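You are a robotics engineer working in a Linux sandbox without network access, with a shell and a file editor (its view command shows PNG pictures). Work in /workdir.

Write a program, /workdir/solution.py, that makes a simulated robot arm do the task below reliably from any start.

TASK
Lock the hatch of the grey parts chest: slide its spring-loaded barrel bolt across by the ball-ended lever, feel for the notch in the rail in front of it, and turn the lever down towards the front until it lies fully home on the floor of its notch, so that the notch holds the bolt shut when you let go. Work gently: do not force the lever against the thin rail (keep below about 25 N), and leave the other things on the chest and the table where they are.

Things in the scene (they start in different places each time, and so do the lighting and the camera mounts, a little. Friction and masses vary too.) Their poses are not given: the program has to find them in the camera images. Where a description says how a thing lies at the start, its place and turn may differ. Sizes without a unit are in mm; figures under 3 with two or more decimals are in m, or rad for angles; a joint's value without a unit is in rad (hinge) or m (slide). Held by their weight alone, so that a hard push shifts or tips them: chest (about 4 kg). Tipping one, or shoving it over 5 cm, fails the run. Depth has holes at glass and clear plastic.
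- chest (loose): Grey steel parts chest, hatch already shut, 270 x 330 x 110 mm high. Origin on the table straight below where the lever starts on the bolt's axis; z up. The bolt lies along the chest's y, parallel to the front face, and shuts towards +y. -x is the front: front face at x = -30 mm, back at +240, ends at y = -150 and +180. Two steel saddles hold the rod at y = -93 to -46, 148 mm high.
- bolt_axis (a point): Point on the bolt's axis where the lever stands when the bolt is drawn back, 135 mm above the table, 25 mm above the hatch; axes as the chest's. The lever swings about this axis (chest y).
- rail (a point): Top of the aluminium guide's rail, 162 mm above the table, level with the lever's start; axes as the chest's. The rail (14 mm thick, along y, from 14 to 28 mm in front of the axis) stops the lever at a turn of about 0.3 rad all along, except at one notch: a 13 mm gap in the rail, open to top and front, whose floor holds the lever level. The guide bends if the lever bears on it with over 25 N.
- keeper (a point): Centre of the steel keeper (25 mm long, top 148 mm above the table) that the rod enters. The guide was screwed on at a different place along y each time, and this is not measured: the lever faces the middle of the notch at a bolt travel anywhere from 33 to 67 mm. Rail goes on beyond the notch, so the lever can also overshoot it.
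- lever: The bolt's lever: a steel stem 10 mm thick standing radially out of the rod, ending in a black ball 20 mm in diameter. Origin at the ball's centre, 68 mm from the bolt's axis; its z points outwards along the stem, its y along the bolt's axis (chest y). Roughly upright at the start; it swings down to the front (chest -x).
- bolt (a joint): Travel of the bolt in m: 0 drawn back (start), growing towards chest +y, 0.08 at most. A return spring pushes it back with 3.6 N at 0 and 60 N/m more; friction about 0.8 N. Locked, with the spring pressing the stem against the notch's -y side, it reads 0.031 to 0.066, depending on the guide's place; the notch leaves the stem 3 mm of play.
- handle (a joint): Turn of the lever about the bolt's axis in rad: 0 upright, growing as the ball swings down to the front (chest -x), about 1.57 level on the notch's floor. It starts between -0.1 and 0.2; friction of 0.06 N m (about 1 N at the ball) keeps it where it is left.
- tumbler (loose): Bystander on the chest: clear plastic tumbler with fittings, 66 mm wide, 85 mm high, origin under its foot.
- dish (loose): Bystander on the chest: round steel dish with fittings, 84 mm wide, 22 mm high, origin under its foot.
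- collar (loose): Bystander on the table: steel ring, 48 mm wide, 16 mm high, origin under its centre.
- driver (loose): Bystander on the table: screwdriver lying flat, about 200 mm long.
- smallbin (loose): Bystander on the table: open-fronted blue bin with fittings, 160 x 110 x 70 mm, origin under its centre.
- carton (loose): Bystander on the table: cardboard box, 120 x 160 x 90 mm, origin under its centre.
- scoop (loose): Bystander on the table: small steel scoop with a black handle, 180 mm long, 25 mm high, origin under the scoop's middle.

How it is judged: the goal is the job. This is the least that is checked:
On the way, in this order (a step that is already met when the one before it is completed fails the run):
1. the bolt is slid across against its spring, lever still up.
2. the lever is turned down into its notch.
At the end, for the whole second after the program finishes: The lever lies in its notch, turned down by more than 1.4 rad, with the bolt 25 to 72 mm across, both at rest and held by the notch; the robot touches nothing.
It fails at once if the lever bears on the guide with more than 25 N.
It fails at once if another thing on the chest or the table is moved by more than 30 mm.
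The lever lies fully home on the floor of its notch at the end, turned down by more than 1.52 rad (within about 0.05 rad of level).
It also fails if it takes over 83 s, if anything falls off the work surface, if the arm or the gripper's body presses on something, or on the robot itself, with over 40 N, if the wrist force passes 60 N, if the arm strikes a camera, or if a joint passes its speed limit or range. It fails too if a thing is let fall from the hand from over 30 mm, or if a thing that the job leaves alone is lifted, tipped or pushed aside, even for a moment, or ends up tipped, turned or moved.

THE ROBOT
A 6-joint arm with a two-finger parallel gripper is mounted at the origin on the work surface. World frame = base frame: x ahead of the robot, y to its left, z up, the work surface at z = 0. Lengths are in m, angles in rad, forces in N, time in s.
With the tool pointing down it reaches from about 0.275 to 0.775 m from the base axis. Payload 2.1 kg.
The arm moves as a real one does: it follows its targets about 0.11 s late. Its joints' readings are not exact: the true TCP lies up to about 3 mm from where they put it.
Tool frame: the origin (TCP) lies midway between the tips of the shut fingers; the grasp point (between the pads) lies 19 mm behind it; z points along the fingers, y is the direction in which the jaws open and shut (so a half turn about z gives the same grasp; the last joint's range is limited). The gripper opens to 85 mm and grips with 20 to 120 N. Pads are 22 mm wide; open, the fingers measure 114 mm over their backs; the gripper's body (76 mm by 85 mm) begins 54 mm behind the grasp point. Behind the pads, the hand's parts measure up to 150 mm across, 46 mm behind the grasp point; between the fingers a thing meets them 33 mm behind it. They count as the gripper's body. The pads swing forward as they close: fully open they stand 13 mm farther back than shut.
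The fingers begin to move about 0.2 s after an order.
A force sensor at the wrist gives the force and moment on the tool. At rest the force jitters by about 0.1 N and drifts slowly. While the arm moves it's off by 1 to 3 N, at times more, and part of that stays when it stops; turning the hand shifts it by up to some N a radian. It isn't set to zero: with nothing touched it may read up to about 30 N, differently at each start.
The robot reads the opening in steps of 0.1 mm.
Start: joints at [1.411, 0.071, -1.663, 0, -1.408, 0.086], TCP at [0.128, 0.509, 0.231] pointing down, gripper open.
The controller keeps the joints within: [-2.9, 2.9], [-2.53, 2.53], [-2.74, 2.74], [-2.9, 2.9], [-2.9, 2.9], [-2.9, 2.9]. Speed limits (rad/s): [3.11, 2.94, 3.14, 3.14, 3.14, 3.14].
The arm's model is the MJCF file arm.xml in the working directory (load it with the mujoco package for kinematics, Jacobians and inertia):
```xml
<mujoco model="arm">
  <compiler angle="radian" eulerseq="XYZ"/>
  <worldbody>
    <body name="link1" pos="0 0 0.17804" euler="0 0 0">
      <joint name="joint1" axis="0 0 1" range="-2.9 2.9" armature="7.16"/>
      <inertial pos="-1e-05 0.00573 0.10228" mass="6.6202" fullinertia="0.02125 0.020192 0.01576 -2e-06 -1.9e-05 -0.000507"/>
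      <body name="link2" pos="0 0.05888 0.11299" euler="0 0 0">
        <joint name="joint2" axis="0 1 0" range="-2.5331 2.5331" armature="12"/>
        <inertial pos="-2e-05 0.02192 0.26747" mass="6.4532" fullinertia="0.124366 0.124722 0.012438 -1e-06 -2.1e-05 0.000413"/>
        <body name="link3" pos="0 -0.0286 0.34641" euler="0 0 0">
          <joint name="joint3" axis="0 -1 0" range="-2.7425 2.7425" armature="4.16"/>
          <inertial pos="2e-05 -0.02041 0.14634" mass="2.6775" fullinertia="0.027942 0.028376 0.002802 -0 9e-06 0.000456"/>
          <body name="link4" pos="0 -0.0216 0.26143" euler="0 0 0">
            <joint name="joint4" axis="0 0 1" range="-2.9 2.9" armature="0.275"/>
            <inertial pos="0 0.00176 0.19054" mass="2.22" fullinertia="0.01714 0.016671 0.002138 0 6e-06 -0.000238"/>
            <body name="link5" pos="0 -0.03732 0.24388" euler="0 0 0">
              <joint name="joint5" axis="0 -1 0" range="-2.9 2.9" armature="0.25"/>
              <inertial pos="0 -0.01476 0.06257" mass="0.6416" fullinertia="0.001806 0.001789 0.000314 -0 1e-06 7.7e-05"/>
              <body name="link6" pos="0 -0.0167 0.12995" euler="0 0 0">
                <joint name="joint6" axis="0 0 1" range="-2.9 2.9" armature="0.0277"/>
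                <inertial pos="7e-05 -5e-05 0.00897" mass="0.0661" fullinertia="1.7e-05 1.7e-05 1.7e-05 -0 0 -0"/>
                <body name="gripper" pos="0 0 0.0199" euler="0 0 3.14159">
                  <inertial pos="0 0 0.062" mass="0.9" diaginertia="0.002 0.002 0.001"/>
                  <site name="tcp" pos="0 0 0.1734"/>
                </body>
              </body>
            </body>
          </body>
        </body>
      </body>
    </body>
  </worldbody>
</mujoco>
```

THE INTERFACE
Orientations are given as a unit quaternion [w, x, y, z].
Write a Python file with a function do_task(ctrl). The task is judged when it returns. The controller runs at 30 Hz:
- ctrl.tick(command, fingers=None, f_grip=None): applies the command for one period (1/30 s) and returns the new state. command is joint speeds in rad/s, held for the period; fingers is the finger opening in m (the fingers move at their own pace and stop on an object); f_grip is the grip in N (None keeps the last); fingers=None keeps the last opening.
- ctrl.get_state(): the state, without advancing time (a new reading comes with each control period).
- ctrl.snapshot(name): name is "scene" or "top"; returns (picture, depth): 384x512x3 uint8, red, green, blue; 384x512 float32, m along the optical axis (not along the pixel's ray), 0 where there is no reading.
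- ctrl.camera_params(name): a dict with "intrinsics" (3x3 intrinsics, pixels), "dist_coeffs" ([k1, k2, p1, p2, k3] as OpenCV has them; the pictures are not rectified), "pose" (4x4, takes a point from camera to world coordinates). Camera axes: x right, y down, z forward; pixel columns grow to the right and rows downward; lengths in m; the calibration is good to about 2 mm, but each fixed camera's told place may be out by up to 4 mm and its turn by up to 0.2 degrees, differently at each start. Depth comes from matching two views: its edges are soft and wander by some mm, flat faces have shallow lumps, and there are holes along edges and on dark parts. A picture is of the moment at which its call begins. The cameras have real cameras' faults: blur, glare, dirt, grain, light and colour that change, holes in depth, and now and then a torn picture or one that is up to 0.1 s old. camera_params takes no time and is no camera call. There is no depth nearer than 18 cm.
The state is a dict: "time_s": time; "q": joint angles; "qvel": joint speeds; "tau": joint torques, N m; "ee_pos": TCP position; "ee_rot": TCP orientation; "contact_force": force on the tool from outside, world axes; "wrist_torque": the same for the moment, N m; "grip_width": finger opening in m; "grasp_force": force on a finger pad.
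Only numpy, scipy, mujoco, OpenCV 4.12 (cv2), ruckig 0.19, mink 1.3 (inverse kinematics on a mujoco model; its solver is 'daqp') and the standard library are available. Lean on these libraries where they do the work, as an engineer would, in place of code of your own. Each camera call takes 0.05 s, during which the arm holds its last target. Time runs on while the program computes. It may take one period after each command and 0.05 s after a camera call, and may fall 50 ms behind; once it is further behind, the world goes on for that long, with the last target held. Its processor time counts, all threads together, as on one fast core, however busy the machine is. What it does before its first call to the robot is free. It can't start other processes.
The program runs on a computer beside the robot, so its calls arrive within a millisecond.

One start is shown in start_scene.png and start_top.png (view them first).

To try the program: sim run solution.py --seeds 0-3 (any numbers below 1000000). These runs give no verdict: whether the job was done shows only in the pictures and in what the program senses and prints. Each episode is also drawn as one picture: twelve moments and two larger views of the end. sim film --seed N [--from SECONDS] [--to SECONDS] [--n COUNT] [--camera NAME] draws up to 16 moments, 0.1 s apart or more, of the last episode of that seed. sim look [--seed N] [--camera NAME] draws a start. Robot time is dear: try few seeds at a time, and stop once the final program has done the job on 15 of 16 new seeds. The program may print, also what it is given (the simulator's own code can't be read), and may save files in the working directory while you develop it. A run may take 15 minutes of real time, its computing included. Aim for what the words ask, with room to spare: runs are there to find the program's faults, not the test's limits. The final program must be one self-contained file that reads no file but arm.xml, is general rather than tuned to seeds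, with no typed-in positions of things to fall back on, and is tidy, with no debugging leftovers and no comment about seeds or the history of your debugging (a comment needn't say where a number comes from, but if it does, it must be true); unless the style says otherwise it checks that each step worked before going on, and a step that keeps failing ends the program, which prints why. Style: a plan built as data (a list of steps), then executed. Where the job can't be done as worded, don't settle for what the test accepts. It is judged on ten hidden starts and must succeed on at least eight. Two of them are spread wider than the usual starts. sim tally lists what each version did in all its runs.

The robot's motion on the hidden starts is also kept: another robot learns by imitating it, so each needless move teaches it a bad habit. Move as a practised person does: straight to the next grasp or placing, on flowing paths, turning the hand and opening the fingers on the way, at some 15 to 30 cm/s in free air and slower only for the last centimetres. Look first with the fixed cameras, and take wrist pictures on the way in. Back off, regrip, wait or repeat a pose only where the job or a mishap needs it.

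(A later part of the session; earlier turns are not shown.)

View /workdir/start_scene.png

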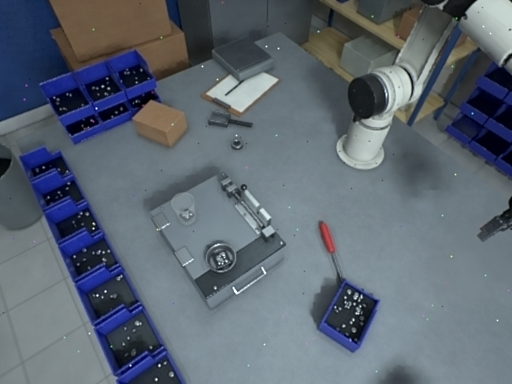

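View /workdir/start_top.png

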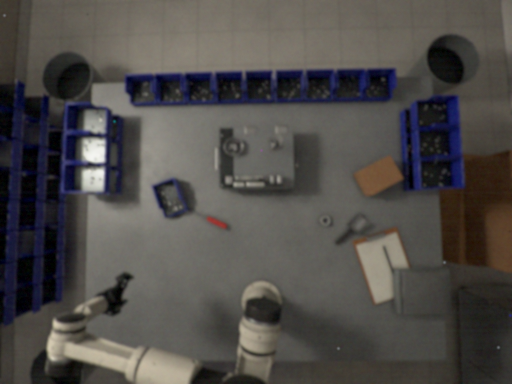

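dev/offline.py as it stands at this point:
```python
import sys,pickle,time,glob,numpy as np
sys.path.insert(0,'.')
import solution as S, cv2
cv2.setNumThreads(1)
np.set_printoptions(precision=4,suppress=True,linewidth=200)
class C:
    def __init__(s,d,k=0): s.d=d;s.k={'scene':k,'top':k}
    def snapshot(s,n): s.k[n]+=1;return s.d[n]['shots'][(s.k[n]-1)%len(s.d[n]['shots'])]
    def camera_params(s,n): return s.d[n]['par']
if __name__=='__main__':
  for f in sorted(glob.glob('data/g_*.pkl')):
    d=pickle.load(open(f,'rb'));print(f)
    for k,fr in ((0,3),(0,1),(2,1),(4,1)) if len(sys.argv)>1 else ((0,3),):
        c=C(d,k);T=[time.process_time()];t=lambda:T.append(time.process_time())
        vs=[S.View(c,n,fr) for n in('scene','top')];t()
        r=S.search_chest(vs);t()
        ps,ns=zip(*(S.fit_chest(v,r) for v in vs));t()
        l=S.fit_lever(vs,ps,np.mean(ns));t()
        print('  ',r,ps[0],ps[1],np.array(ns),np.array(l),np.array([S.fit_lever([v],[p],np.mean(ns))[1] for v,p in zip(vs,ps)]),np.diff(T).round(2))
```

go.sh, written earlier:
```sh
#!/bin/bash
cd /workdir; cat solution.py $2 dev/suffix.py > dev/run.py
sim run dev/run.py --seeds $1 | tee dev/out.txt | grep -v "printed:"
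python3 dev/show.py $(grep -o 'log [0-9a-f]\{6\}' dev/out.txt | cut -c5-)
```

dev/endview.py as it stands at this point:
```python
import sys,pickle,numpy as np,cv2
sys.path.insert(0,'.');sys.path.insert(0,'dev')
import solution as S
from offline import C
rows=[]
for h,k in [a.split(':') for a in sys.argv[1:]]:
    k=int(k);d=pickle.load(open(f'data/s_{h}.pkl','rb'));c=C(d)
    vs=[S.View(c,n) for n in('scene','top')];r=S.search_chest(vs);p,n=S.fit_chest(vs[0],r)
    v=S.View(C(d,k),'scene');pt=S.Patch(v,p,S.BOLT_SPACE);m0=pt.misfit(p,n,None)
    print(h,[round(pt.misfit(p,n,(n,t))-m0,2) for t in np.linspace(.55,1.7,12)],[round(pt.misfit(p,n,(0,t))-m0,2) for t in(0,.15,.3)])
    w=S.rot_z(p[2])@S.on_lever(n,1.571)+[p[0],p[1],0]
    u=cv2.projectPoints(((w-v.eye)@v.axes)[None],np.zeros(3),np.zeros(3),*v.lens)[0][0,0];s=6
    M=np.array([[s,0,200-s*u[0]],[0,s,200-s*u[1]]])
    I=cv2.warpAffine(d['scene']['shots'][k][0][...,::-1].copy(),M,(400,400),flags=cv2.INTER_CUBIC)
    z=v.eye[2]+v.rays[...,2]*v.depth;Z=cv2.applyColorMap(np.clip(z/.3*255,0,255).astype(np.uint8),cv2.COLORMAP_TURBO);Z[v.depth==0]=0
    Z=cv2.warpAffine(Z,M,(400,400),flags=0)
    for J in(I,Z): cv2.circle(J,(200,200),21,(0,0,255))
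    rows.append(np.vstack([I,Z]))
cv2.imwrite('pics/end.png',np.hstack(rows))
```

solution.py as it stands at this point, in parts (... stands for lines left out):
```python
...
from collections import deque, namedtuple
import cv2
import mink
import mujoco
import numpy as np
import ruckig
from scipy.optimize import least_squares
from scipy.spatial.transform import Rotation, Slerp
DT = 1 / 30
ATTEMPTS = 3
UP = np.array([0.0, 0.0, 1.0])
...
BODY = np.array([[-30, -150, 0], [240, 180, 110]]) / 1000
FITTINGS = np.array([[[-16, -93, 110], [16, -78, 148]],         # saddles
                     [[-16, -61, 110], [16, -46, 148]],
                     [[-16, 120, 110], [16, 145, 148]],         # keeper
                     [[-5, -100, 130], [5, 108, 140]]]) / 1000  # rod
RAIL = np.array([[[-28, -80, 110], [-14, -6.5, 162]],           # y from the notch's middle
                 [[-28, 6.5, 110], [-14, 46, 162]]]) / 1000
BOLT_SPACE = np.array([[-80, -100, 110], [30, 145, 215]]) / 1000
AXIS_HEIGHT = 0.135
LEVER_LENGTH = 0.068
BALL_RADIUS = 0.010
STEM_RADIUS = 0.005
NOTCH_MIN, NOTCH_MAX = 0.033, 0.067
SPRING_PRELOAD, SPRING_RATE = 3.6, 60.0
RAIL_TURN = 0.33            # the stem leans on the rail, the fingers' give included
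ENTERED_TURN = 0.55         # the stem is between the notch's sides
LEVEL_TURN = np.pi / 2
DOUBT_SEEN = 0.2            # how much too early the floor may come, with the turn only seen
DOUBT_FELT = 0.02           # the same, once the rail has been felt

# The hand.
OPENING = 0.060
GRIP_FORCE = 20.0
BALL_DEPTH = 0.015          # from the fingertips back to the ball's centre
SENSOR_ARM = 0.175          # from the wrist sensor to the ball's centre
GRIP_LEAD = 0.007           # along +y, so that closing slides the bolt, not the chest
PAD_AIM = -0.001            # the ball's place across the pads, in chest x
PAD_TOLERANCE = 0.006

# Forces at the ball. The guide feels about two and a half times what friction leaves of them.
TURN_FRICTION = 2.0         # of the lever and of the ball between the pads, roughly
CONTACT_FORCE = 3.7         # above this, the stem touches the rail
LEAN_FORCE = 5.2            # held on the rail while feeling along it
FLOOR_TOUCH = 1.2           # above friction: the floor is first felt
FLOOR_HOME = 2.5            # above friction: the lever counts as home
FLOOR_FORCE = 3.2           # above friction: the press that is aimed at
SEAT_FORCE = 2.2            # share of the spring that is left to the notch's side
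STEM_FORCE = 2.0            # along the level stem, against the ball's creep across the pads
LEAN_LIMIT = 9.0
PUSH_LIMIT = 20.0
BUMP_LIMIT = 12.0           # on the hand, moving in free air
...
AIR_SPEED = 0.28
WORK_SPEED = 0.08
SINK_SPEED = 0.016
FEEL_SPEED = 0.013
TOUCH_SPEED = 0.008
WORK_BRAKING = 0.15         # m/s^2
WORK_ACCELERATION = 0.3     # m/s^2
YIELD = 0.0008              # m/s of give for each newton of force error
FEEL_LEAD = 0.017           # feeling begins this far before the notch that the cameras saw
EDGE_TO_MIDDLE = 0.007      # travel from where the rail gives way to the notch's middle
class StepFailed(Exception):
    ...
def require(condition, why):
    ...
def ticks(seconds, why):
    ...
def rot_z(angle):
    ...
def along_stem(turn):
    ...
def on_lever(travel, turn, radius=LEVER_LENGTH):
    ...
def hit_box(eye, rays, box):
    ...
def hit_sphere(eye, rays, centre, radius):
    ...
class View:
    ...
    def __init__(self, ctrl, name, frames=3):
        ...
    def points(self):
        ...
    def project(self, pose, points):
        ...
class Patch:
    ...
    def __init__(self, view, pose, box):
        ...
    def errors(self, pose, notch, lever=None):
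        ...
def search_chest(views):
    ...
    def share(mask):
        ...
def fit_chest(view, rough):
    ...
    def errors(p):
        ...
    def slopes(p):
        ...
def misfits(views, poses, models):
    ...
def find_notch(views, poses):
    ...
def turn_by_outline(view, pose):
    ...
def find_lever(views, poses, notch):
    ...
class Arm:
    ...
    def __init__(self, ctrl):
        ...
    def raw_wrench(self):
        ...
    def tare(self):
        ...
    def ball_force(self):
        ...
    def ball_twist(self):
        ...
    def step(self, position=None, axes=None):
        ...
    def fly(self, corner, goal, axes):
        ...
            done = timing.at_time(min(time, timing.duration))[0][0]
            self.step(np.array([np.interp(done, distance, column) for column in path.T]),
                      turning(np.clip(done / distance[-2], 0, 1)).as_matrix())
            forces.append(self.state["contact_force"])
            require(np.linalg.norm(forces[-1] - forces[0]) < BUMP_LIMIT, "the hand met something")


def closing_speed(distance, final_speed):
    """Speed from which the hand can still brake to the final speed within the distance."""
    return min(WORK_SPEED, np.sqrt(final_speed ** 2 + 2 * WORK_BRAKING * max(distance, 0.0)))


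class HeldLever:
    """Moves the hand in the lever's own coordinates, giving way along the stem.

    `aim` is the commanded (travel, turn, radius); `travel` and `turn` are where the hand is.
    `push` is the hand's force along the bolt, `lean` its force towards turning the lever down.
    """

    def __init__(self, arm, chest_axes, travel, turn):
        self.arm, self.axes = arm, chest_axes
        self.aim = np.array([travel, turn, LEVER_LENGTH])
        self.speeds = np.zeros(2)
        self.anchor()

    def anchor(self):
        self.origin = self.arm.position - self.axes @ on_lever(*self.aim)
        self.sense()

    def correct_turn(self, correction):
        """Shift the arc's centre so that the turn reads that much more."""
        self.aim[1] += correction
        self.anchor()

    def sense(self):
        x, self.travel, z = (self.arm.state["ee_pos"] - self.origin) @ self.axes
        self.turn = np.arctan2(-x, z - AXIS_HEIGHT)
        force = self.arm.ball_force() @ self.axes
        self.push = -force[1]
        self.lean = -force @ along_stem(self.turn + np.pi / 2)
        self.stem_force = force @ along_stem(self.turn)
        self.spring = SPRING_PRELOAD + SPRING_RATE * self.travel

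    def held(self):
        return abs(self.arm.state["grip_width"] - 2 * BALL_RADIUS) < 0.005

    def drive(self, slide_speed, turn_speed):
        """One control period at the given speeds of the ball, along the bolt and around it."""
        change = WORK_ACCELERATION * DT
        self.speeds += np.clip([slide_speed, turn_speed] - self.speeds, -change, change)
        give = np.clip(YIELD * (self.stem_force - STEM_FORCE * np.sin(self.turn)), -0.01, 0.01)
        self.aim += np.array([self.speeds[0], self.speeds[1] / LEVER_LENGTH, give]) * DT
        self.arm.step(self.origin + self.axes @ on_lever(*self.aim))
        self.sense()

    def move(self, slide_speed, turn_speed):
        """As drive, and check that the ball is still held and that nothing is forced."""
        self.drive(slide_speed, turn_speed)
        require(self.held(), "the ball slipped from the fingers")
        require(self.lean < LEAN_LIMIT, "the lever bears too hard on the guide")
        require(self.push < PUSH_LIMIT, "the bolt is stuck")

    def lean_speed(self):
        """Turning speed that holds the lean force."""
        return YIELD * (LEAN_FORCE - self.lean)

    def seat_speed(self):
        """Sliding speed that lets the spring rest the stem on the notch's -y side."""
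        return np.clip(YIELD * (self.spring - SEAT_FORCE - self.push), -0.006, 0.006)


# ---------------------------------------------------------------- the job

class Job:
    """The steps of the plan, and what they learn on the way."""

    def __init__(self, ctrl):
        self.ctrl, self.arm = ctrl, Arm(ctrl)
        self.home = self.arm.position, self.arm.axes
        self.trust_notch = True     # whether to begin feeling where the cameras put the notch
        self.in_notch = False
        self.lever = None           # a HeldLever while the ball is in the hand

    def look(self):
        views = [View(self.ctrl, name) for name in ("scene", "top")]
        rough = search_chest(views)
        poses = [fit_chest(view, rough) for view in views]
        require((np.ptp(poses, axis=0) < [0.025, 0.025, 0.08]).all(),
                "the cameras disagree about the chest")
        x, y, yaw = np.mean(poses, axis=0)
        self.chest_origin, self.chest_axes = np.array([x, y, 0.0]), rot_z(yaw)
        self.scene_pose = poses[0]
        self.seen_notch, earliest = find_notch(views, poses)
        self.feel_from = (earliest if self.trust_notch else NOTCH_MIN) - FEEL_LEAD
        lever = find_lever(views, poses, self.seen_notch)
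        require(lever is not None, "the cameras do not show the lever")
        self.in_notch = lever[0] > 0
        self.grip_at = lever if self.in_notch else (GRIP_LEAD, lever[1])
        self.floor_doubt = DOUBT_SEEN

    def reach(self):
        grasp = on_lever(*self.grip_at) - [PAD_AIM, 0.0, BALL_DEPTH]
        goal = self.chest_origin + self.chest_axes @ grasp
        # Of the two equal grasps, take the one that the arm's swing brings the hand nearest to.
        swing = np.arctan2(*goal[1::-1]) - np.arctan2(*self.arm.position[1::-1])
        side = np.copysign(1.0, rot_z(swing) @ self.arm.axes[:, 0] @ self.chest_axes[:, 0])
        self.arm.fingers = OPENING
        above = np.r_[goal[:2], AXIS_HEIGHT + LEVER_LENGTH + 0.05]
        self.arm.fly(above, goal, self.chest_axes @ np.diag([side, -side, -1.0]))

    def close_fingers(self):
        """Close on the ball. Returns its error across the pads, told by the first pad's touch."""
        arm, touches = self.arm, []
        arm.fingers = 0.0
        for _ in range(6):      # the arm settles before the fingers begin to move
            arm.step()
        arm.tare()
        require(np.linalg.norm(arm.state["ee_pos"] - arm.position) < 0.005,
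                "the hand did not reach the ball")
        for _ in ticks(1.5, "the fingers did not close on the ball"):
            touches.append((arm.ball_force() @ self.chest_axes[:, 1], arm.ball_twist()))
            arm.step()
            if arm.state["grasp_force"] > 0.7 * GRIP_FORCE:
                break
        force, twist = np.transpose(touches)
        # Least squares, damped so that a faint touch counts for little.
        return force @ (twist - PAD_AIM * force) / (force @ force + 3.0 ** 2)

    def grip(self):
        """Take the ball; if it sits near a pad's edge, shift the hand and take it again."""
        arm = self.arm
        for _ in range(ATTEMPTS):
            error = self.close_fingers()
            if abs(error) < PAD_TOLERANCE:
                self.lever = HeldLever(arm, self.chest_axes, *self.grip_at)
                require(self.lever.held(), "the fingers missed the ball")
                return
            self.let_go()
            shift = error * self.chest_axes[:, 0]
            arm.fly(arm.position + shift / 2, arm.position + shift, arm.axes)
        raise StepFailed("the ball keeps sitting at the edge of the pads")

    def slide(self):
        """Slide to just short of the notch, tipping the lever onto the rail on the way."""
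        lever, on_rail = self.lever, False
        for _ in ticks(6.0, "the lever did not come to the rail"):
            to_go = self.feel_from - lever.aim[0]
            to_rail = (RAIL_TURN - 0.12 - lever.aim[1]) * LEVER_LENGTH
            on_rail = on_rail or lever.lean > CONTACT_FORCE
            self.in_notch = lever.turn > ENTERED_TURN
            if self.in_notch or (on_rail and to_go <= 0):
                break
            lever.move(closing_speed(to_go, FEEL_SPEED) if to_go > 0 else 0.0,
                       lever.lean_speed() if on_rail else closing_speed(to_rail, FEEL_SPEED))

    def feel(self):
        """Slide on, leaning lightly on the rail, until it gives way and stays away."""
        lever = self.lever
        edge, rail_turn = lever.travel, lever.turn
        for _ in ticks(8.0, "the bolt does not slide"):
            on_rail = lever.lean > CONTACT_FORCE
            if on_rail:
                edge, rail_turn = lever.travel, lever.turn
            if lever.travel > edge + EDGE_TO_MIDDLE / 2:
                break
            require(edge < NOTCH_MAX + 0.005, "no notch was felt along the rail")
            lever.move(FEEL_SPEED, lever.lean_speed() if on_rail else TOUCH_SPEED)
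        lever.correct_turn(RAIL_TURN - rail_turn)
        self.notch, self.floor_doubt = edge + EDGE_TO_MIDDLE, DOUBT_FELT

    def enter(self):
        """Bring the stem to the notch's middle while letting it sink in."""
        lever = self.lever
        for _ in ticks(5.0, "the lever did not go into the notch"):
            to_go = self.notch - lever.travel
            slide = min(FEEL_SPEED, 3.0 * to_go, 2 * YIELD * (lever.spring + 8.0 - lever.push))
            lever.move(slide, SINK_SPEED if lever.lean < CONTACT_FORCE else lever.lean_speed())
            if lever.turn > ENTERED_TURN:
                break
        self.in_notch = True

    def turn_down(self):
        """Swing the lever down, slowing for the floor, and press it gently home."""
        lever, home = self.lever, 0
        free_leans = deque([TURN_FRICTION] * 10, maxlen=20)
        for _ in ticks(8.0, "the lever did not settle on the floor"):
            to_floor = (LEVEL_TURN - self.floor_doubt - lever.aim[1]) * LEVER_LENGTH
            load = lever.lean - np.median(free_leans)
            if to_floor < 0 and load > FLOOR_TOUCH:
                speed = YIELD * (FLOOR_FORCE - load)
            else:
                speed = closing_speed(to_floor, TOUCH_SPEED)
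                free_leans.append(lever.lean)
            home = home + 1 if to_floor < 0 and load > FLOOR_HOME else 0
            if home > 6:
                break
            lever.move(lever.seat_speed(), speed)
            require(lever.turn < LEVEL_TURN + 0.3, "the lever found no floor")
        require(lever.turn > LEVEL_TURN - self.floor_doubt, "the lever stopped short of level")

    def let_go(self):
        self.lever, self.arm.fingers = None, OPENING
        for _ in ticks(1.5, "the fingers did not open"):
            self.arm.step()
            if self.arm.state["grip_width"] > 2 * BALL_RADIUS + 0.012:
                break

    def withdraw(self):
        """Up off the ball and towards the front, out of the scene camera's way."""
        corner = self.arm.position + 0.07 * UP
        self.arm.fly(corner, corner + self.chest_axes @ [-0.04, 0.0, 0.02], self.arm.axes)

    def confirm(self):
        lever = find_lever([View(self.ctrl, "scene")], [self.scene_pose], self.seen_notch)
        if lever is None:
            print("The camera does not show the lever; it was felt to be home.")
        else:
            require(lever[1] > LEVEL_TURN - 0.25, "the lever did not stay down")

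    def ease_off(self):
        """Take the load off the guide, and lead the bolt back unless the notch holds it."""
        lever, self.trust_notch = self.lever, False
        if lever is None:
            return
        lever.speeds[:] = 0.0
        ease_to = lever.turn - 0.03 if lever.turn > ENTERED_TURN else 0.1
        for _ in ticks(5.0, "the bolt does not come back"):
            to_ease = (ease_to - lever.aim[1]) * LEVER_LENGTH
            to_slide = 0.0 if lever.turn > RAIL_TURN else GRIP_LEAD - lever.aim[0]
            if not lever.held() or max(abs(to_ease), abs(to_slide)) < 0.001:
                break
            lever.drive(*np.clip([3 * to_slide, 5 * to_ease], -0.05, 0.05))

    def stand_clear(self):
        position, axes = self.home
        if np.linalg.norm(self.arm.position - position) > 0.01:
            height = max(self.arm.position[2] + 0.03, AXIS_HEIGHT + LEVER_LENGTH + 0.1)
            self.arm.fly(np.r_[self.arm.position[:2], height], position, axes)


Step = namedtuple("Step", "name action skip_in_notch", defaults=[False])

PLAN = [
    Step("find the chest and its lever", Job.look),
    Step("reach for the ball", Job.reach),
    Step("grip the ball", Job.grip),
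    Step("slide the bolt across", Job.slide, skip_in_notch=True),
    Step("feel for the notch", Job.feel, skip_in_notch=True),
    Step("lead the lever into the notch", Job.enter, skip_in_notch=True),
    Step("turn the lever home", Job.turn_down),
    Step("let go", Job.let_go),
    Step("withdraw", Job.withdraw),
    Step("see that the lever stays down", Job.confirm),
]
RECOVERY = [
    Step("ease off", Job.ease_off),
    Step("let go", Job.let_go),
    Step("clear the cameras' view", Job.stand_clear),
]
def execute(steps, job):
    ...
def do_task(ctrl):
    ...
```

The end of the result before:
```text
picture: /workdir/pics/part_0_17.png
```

```bash
cd /workdir; sed -i 's/p,n=S.fit_chest(vs\[0\],r)/ps=[S.fit_chest(v,r) for v in vs];p=ps[0];n=S.find_notch(vs,ps)[0]-.0015/; /pt=S.Patch/s/;pt=.*//; /print(h,/d' dev/endview.py; python3 dev/endview.py f62a54:3 60cbe1:3 73420d:3 25a4b6:3
```

View /workdir/pics/end.png

View /workdir/pics/part_0_17.png

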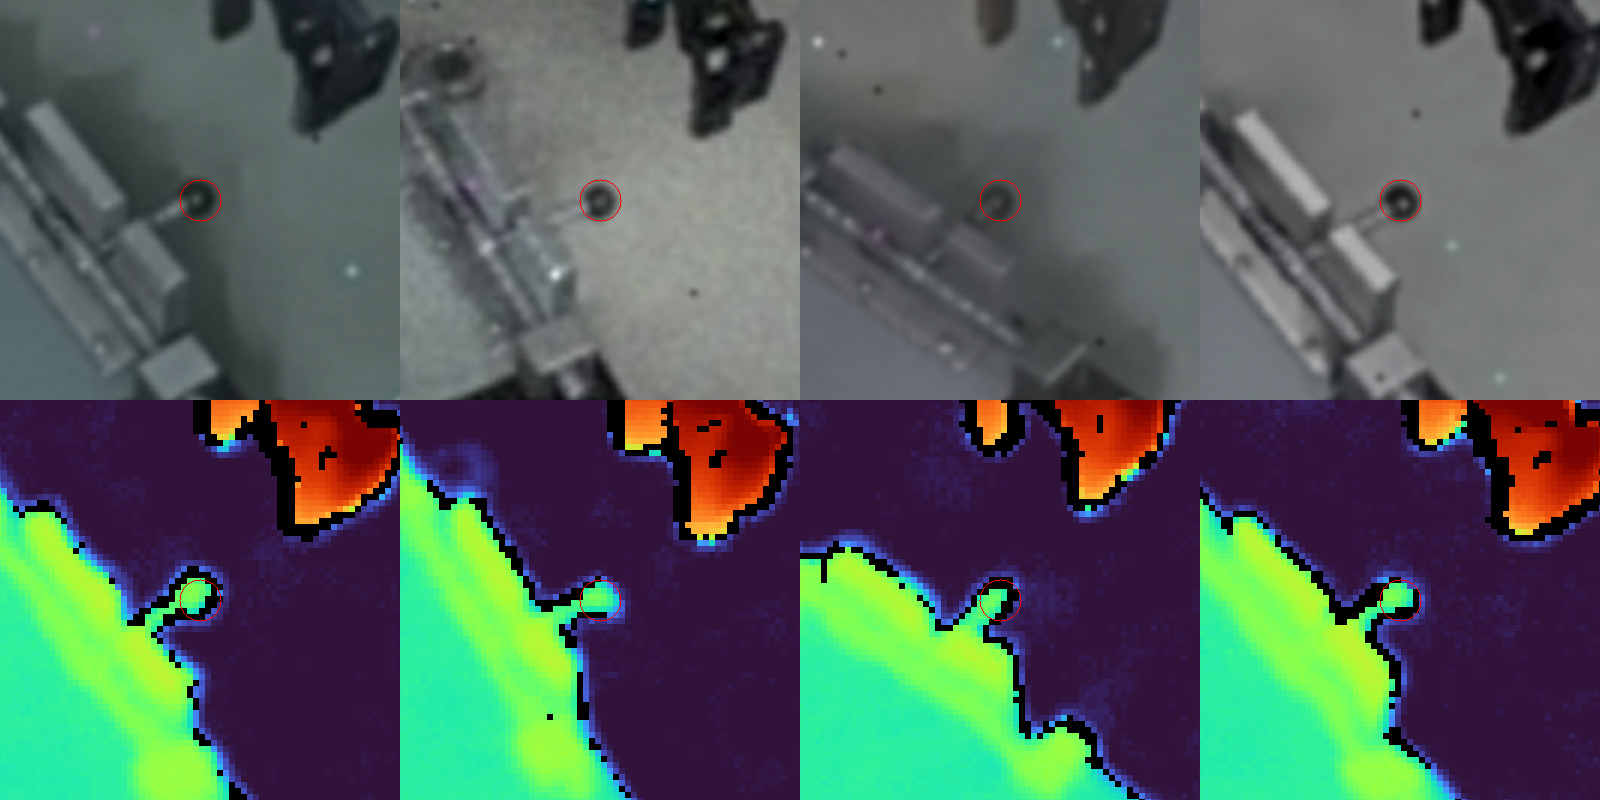

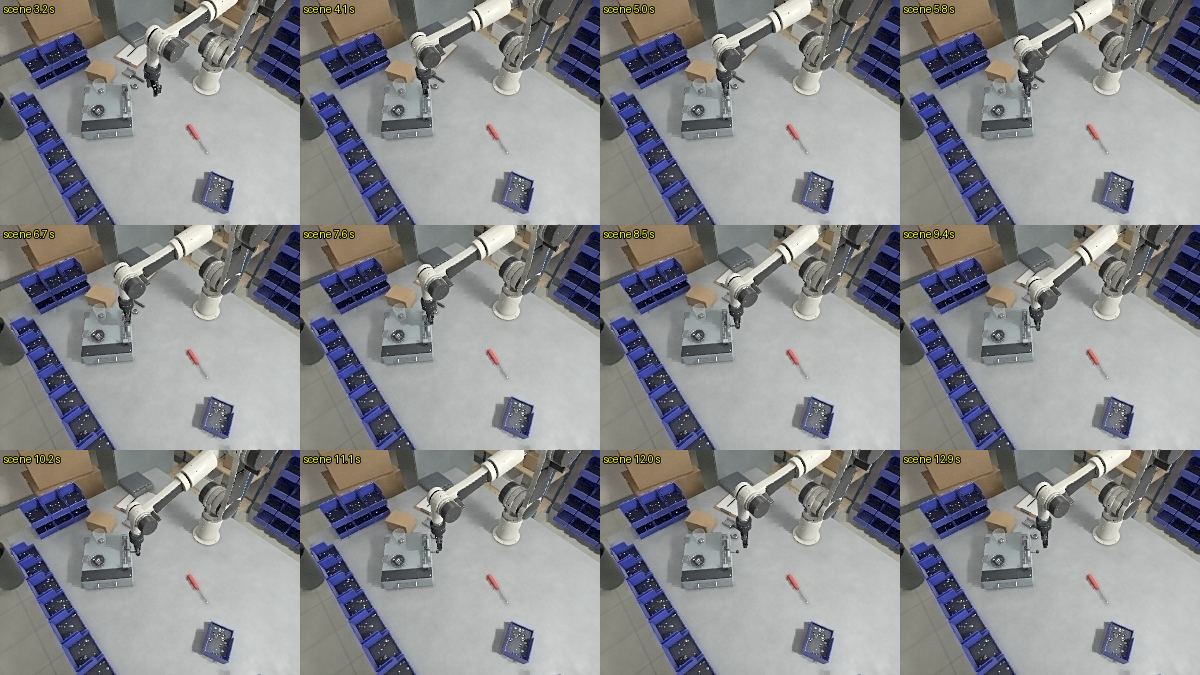

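```bash
cd /workdir; cat > dev/moved.py <<'E'
import sys,pickle,numpy as np,glob,cv2
sys.path.insert(0,'.');sys.path.insert(0,'dev')
import solution as S
from offline import C
for f in sorted(glob.glob('data/s_*.pkl')):
    d=pickle.load(open(f,'rb'));c=C(d);vs=[S.View(c,n) for n in('scene','top')];p=S.fit_chest(vs[0],S.search_chest(vs))
    v=S.View(C(d,len(d['scene']['shots'])-3),'scene')
    pts=np.array([[0,.132,.148],[0,-.085,.148],[.24,.18,.11],[-.03,.18,.11],[.22,.12,.11]])
    u=vs[0].project(p,pts)[0].astype(np.float32)[:,None]
    def hp(g): g=np.log(g+10);return np.clip(128+200*(g-cv2.GaussianBlur(g,(0,0),3)),0,255).astype(np.uint8)
    w,_,_=cv2.calcOpticalFlowPyrLK(hp(vs[0].grey),hp(v.grey),u,None,winSize=(15,15),maxLevel=0)
    print(f[7:13],'px shift',np.linalg.norm(w-u,axis=-1).ravel().round(2))
E
python3 dev/moved.py
```

```text
0759fe px shift [0.09 0.04 0.01 0.02 0.01]
25a4b6 px shift [0.11 0.07 0.01 0.02 0.01]
37ea07 px shift [0.23 0.11 0.   0.03 0.02]
471ba4 px shift [0.06 0.56 0.01 0.03 0.02]
4a3d55 px shift [0.12 0.07 0.01 0.01 0.02]
4fcf5d px shift [0.58 2.09 0.01 0.06 0.01]
60cbe1 px shift [0.63 0.13 0.08 0.03 0.14]
73420d px shift [0.3  0.05 0.03 0.02 0.05]
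ab6936 px shift [0.1  0.34 0.11 0.07 0.04]
ac1abd px shift [0.14 0.07 0.01 0.04 0.02]
d497a4 px shift [0.16 0.19 0.01 0.02 0.01]
d9dc53 px shift [0.17 0.1  0.03 0.03 0.01]
dedfa2 px shift [0.18 0.48 0.01 0.02 0.01]
f62a54 px shift [0.23 0.16 0.01 0.03 0.01]
```

```bash
cd /workdir; python3 - <<'E'
s=open('solution.py').read()
def rep(a,b):
    global s
    assert s.count(a)==1,a
    s=s.replace(a,b)
s=s.replace("closing_speed","braking_speed")
rep("# Forces at the ball. The guide feels about two and a half times what friction leaves of them.","# Forces at the ball. Leverage makes a turning force about 2.4 times as large at the guide.")
rep("(RAIL_TURN - 0.12 - lever.aim[1])","(RAIL_TURN - RAIL_DOUBT - lever.aim[1])")
rep("""DOUBT_SEEN = 0.2            # how much too early the floor may come, with the turn only seen
DOUBT_FELT = 0.02           # the same, once the rail has been felt
""","""RAIL_DOUBT = 0.09           # how much too early the rail may come
FLOOR_DOUBT_SEEN = 0.2      # how much too early the floor may come, with the turn only seen
FLOOR_DOUBT_FELT = 0.02     # the same, once the rail has been felt
""")
rep("= DOUBT_SEEN","= FLOOR_DOUBT_SEEN");rep(", DOUBT_FELT",", FLOOR_DOUBT_FELT")
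rep('''    def confirm(self):
''','''    def confirm(self):
        """Depth tells whether the notch holds the lever; that it is level was felt."""
''')
rep('require(lever[1] > LEVEL_TURN - 0.25, "the lever did not stay down")','require(lever[1] > LEVEL_TURN - 0.5, "the lever did not stay down")')
rep('Step("see that the lever stays down", Job.confirm)','Step("confirm the lock", Job.confirm)')
open('solution.py','w').write(s)
E
awk 'length>100{print FILENAME": "FNR}' solution.py; dev/go.sh 6 dev/h_rec.py; sim run solution.py --seeds 100-107 | grep -v printed:
```

```text
seed 6: ran (37.7 s, 0.85 s of it while the program computed)
  peaks (forces smoothed over 0.04 s; joint_speed as a share of its limit): {'wrist_N': 16.03, 'joint_speed': 0.5}
    pad error -3.0
    Could not feel for the notch: no notch was felt along the rail.
    pad error -1.1
    Could not turn the lever home: injected fault.
    pad error -2.7
    The hatch is locked.
    log 8ef7db
seed 6 drawn, picture: /workdir/pics/film_25_6.png
1 run
8ef7db o[ 0.646 -0.088] yaw 0.16 th0 0.86 notch seen 35 felt 33.6 end 33.6 | railturn 0.39 feel 3.5s lean max sl 3.6 fe 6.2 en 2.4 td 5.9 fric 2.0 | side en 1.0 push 15.6 | stem 8.0 floor 1.528 r 66.2 T 36.2 xoff -6>-9
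seed 100: ran (13.04 s, 0.42 s of it while the program computed)
  peaks (forces smoothed over 0.04 s; joint_speed as a share of its limit): {'wrist_N': 14.43, 'joint_speed': 0.22}
    The hatch is locked.
seed 101: ran (13.61 s, 0.26 s of it while the program computed)
  peaks (forces smoothed over 0.04 s; joint_speed as a share of its limit): {'wrist_N': 13.47, 'joint_speed': 0.23}
    The hatch is locked.
seed 102: ran (13.07 s, 0.26 s of it while the program computed)
  peaks (forces smoothed over 0.04 s; joint_speed as a share of its limit): {'wrist_N': 13.93, 'joint_speed': 0.21}
    The hatch is locked.
seed 103: ran (12.89 s, 0.68 s of it while the program computed)
  peaks (forces smoothed over 0.04 s; joint_speed as a share of its limit): {'wrist_N': 12.29, 'joint_speed': 0.21}
    The hatch is locked.
seed 104: ran (12.78 s, 0.27 s of it while the program computed)
  peaks (forces smoothed over 0.04 s; joint_speed as a share of its limit): {'wrist_N': 13.42, 'joint_speed': 0.22}
    The hatch is locked.
seed 105: ran (13.12 s, 0.47 s of it while the program computed)
  peaks (forces smoothed over 0.04 s; joint_speed as a share of its limit): {'wrist_N': 13.73, 'joint_speed': 0.21}
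    The hatch is locked.
seed 106: ran (13.41 s, 0.23 s of it while the program computed)
  peaks (forces smoothed over 0.04 s; joint_speed as a share of its limit): {'wrist_N': 15.45, 'joint_speed': 0.22}
    The hatch is locked.
seed 107: ran (13.41 s, 0.29 s of it while the program computed)
  peaks (forces smoothed over 0.04 s; joint_speed as a share of its limit): {'wrist_N': 13.22, 'joint_speed': 0.21}
    The hatch is locked.
seed 100 drawn, picture: /workdir/pics/film_33_100.png
seed 101 drawn, picture: /workdir/pics/film_33_101.png
seed 102 drawn, picture: /workdir/pics/film_33_102.png
seed 103 drawn, picture: /workdir/pics/film_33_103.png
seed 104 drawn, picture: /workdir/pics/film_33_104.png
seed 105 drawn, picture: /workdir/pics/film_33_105.png
seed 106 drawn, picture: /workdir/pics/film_33_106.png
seed 107 drawn, picture: /workdir/pics/film_33_107.png
8 run
```

```bash
cd /workdir; sim run solution.py --seeds 108-115 | grep -v -e printed: -e drawn; python3 - <<'E'
import cv2,glob,numpy as np
T=[]
for s in range(100,116):
    im=cv2.imread(glob.glob(f'/workdir/pics/film_*_{s}.png')[0]);c=cv2.resize(im[790:1090,690:990],(450,450),interpolation=cv2.INTER_CUBIC)
    cv2.putText(c,str(s),(5,20),0,.7,(0,255,255),2);T.append(c)
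cv2.imwrite('/workdir/pics/ends.png',np.vstack([np.hstack(T[i:i+4]) for i in range(0,16,4)]))
E
sim tally solution.py
```

View /workdir/pics/ends.png

```text
seed 108: ran (13.34 s, 0.39 s of it while the program computed)
  peaks (forces smoothed over 0.04 s; joint_speed as a share of its limit): {'wrist_N': 13.61, 'joint_speed': 0.21}
    The hatch is locked.
seed 109: ran (13.53 s, 0.42 s of it while the program computed)
  peaks (forces smoothed over 0.04 s; joint_speed as a share of its limit): {'wrist_N': 13.55, 'joint_speed': 0.21}
    The hatch is locked.
seed 110: ran (13.41 s, 0.42 s of it while the program computed)
  peaks (forces smoothed over 0.04 s; joint_speed as a share of its limit): {'wrist_N': 12.03, 'joint_speed': 0.24}
    The hatch is locked.
seed 111: ran (14.05 s, 0.37 s of it while the program computed)
  peaks (forces smoothed over 0.04 s; joint_speed as a share of its limit): {'wrist_N': 11.96, 'joint_speed': 0.23}
    The hatch is locked.
seed 112: ran (12.63 s, 0.55 s of it while the program computed)
  peaks (forces smoothed over 0.04 s; joint_speed as a share of its limit): {'wrist_N': 13.05, 'joint_speed': 0.21}
    The hatch is locked.
seed 113: ran (13.22 s, 0.5 s of it while the program computed)
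  peaks (forces smoothed over 0.04 s; joint_speed as a share of its limit): {'wrist_N': 12.55, 'joint_speed': 0.23}
    The hatch is locked.
seed 114: ran (12.92 s, 0.23 s of it while the program computed)
  peaks (forces smoothed over 0.04 s; joint_speed as a share of its limit): {'wrist_N': 13.83, 'joint_speed': 0.24}
    The hatch is locked.
seed 115: ran (13.66 s, 0.47 s of it while the program computed)
  peaks (forces smoothed over 0.04 s; joint_speed as a share of its limit): {'wrist_N': 14.39, 'joint_speed': 0.22}
    The hatch is locked.
8 run
version 1, dev/grab.py: 4 runs, on seeds 0-3; peak wrist force 0 N, highest fall 0 mm, largest shift of a thing to be left alone 0 mm
version 2, dev/exp1.py: 1 runs, on seeds 2; peak wrist force 18 N, highest fall 0 mm, largest shift of a thing to be left alone 0 mm
version 3, dev/run.py: 4 runs, on seeds 0-3; peak wrist force 12 N, highest fall 0 mm, largest shift of a thing to be left alone 0 mm
version 4, dev/run.py: 1 runs, on seeds 0; peak wrist force 16 N, highest fall 0 mm, largest shift of a thing to be left alone 0 mm
version 5, dev/run.py: 1 runs, on seeds 2; peak wrist force 18 N, highest fall 0 mm, largest shift of a thing to be left alone 0 mm
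version 6, dev/run.py: 1 runs, on seeds 0; peak wrist force 15 N, highest fall 0 mm, largest shift of a thing to be left alone 0 mm
version 7, dev/run.py: 1 runs, on seeds 2; peak wrist force 13 N, highest fall 0 mm, largest shift of a thing to be left alone 0 mm
version 8, dev/run.py: 2 runs, on seeds 4-5; peak wrist force 14 N, highest fall 0 mm, largest shift of a thing to be left alone 0 mm
version 9, dev/run.py: 1 runs, on seeds 3; peak wrist force 15 N, highest fall 0 mm, largest shift of a thing to be left alone 0 mm
version 10, dev/run.py: 8 runs, on seeds 10-17; peak wrist force 14 N, highest fall 0 mm, largest shift of a thing to be left alone 0 mm
version 11, dev/run.py: 1 runs, on seeds 6; peak wrist force 16 N, highest fall 0 mm, largest shift of a thing to be left alone 0 mm
version 12, solution.py as it stands: 16 runs, on seeds 100-115; peak wrist force 15 N, highest fall 0 mm, largest shift of a thing to be left alone 0 mm
```

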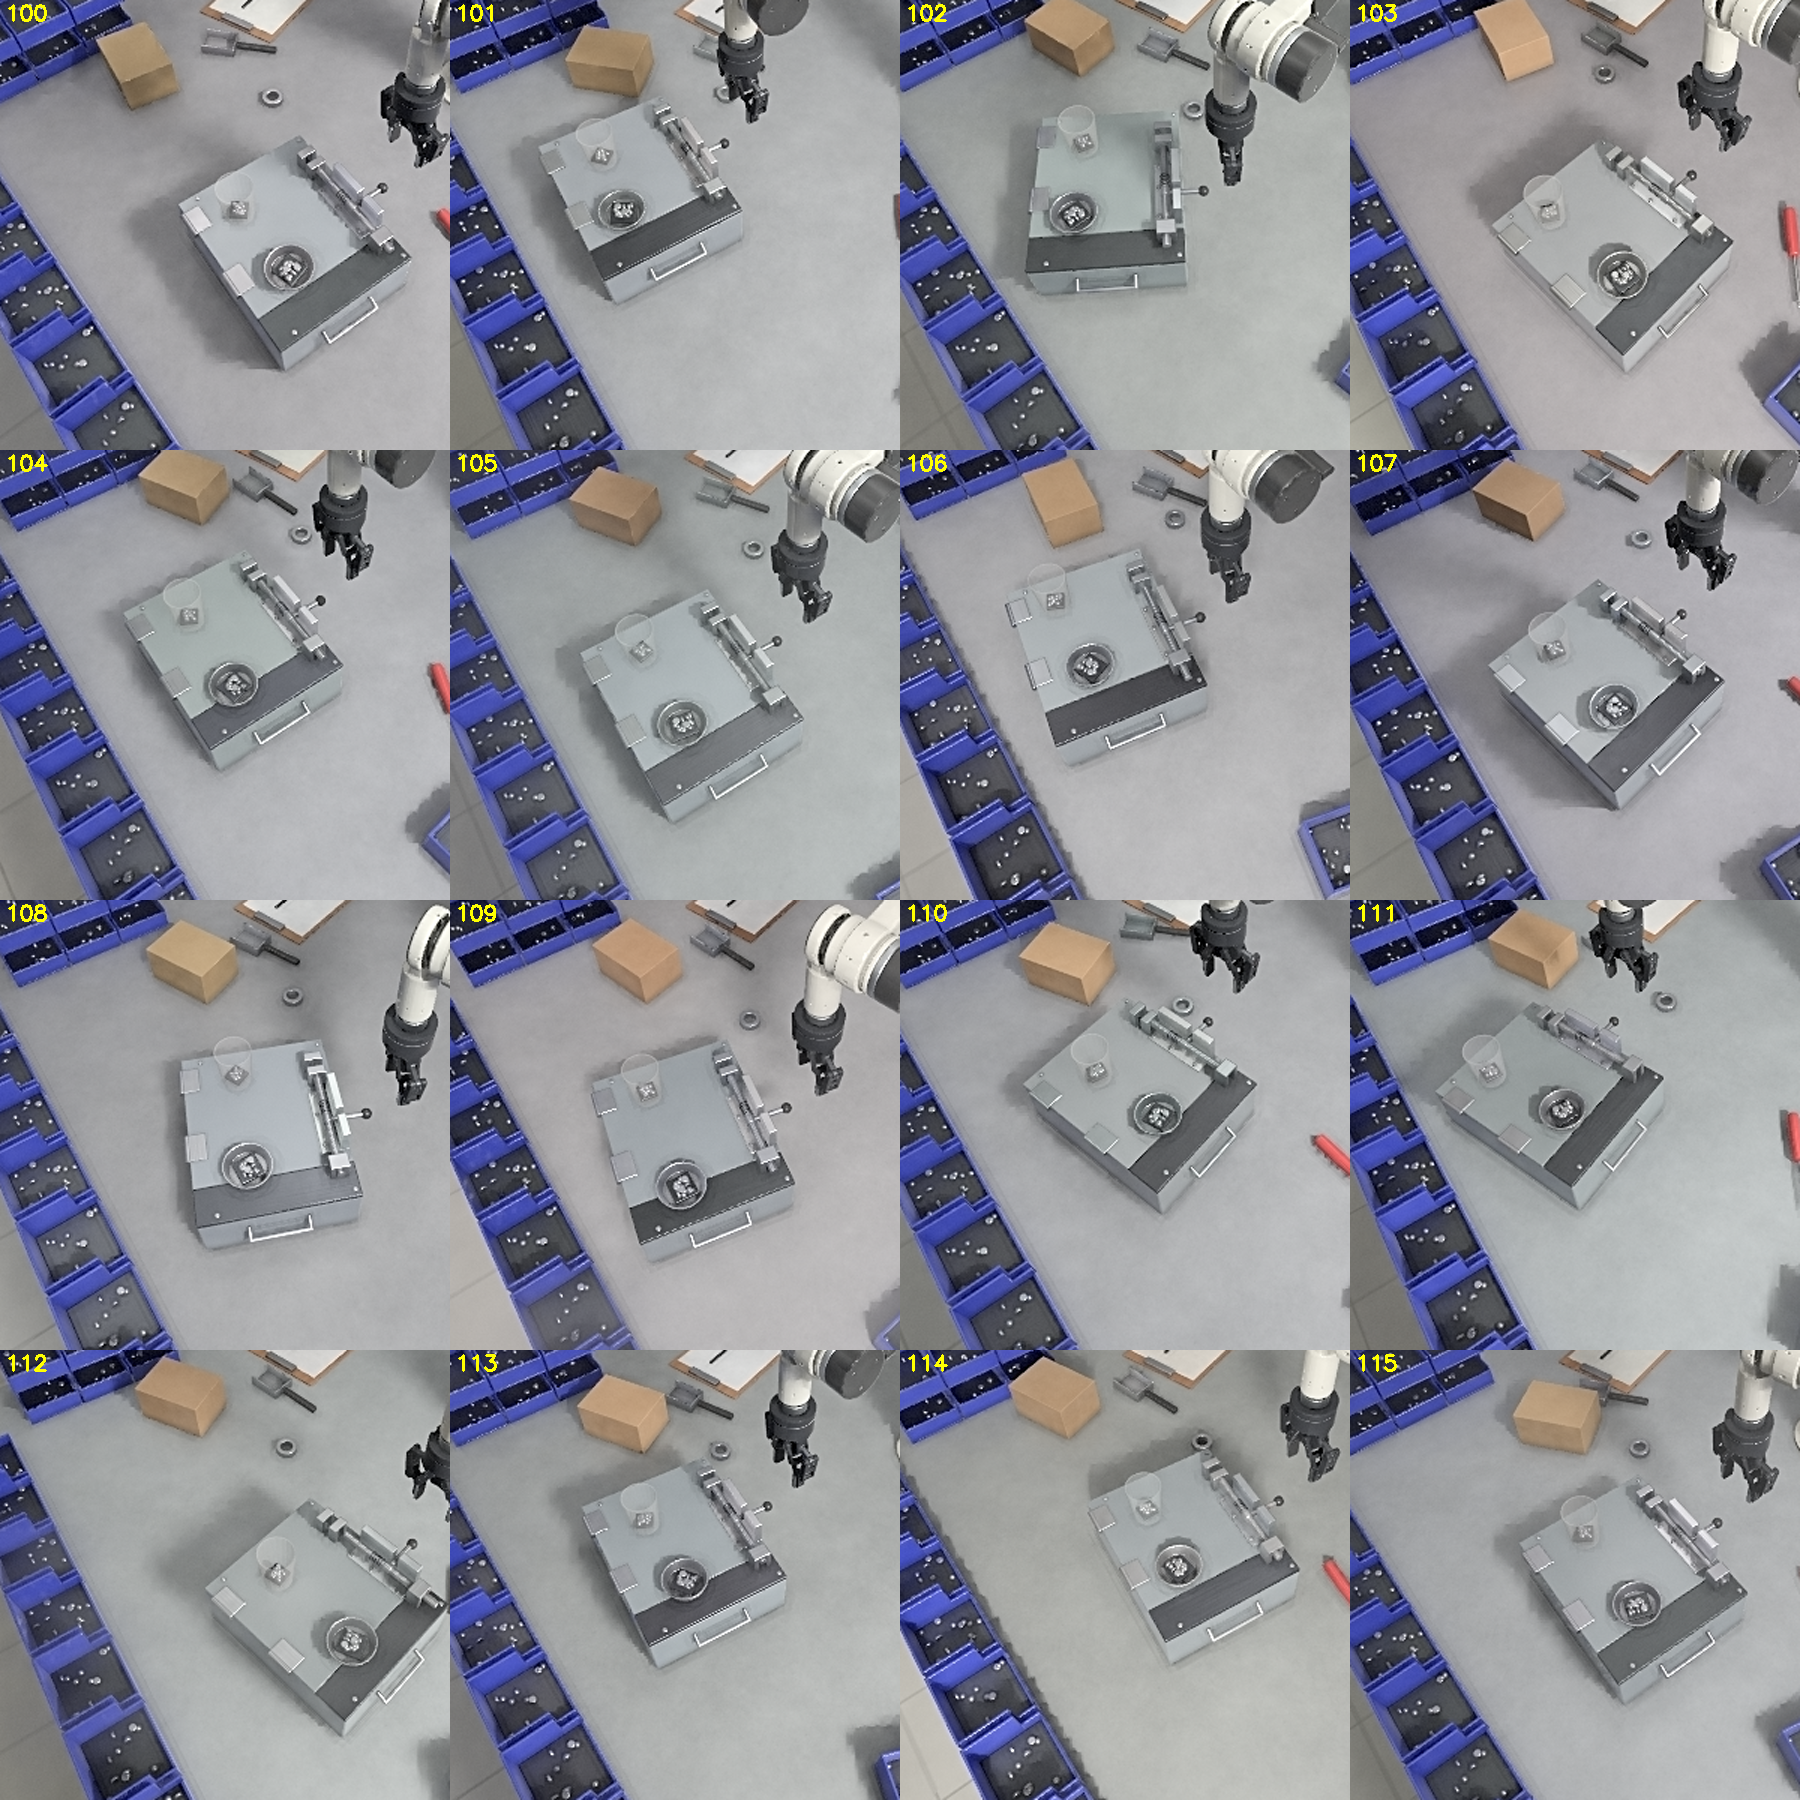

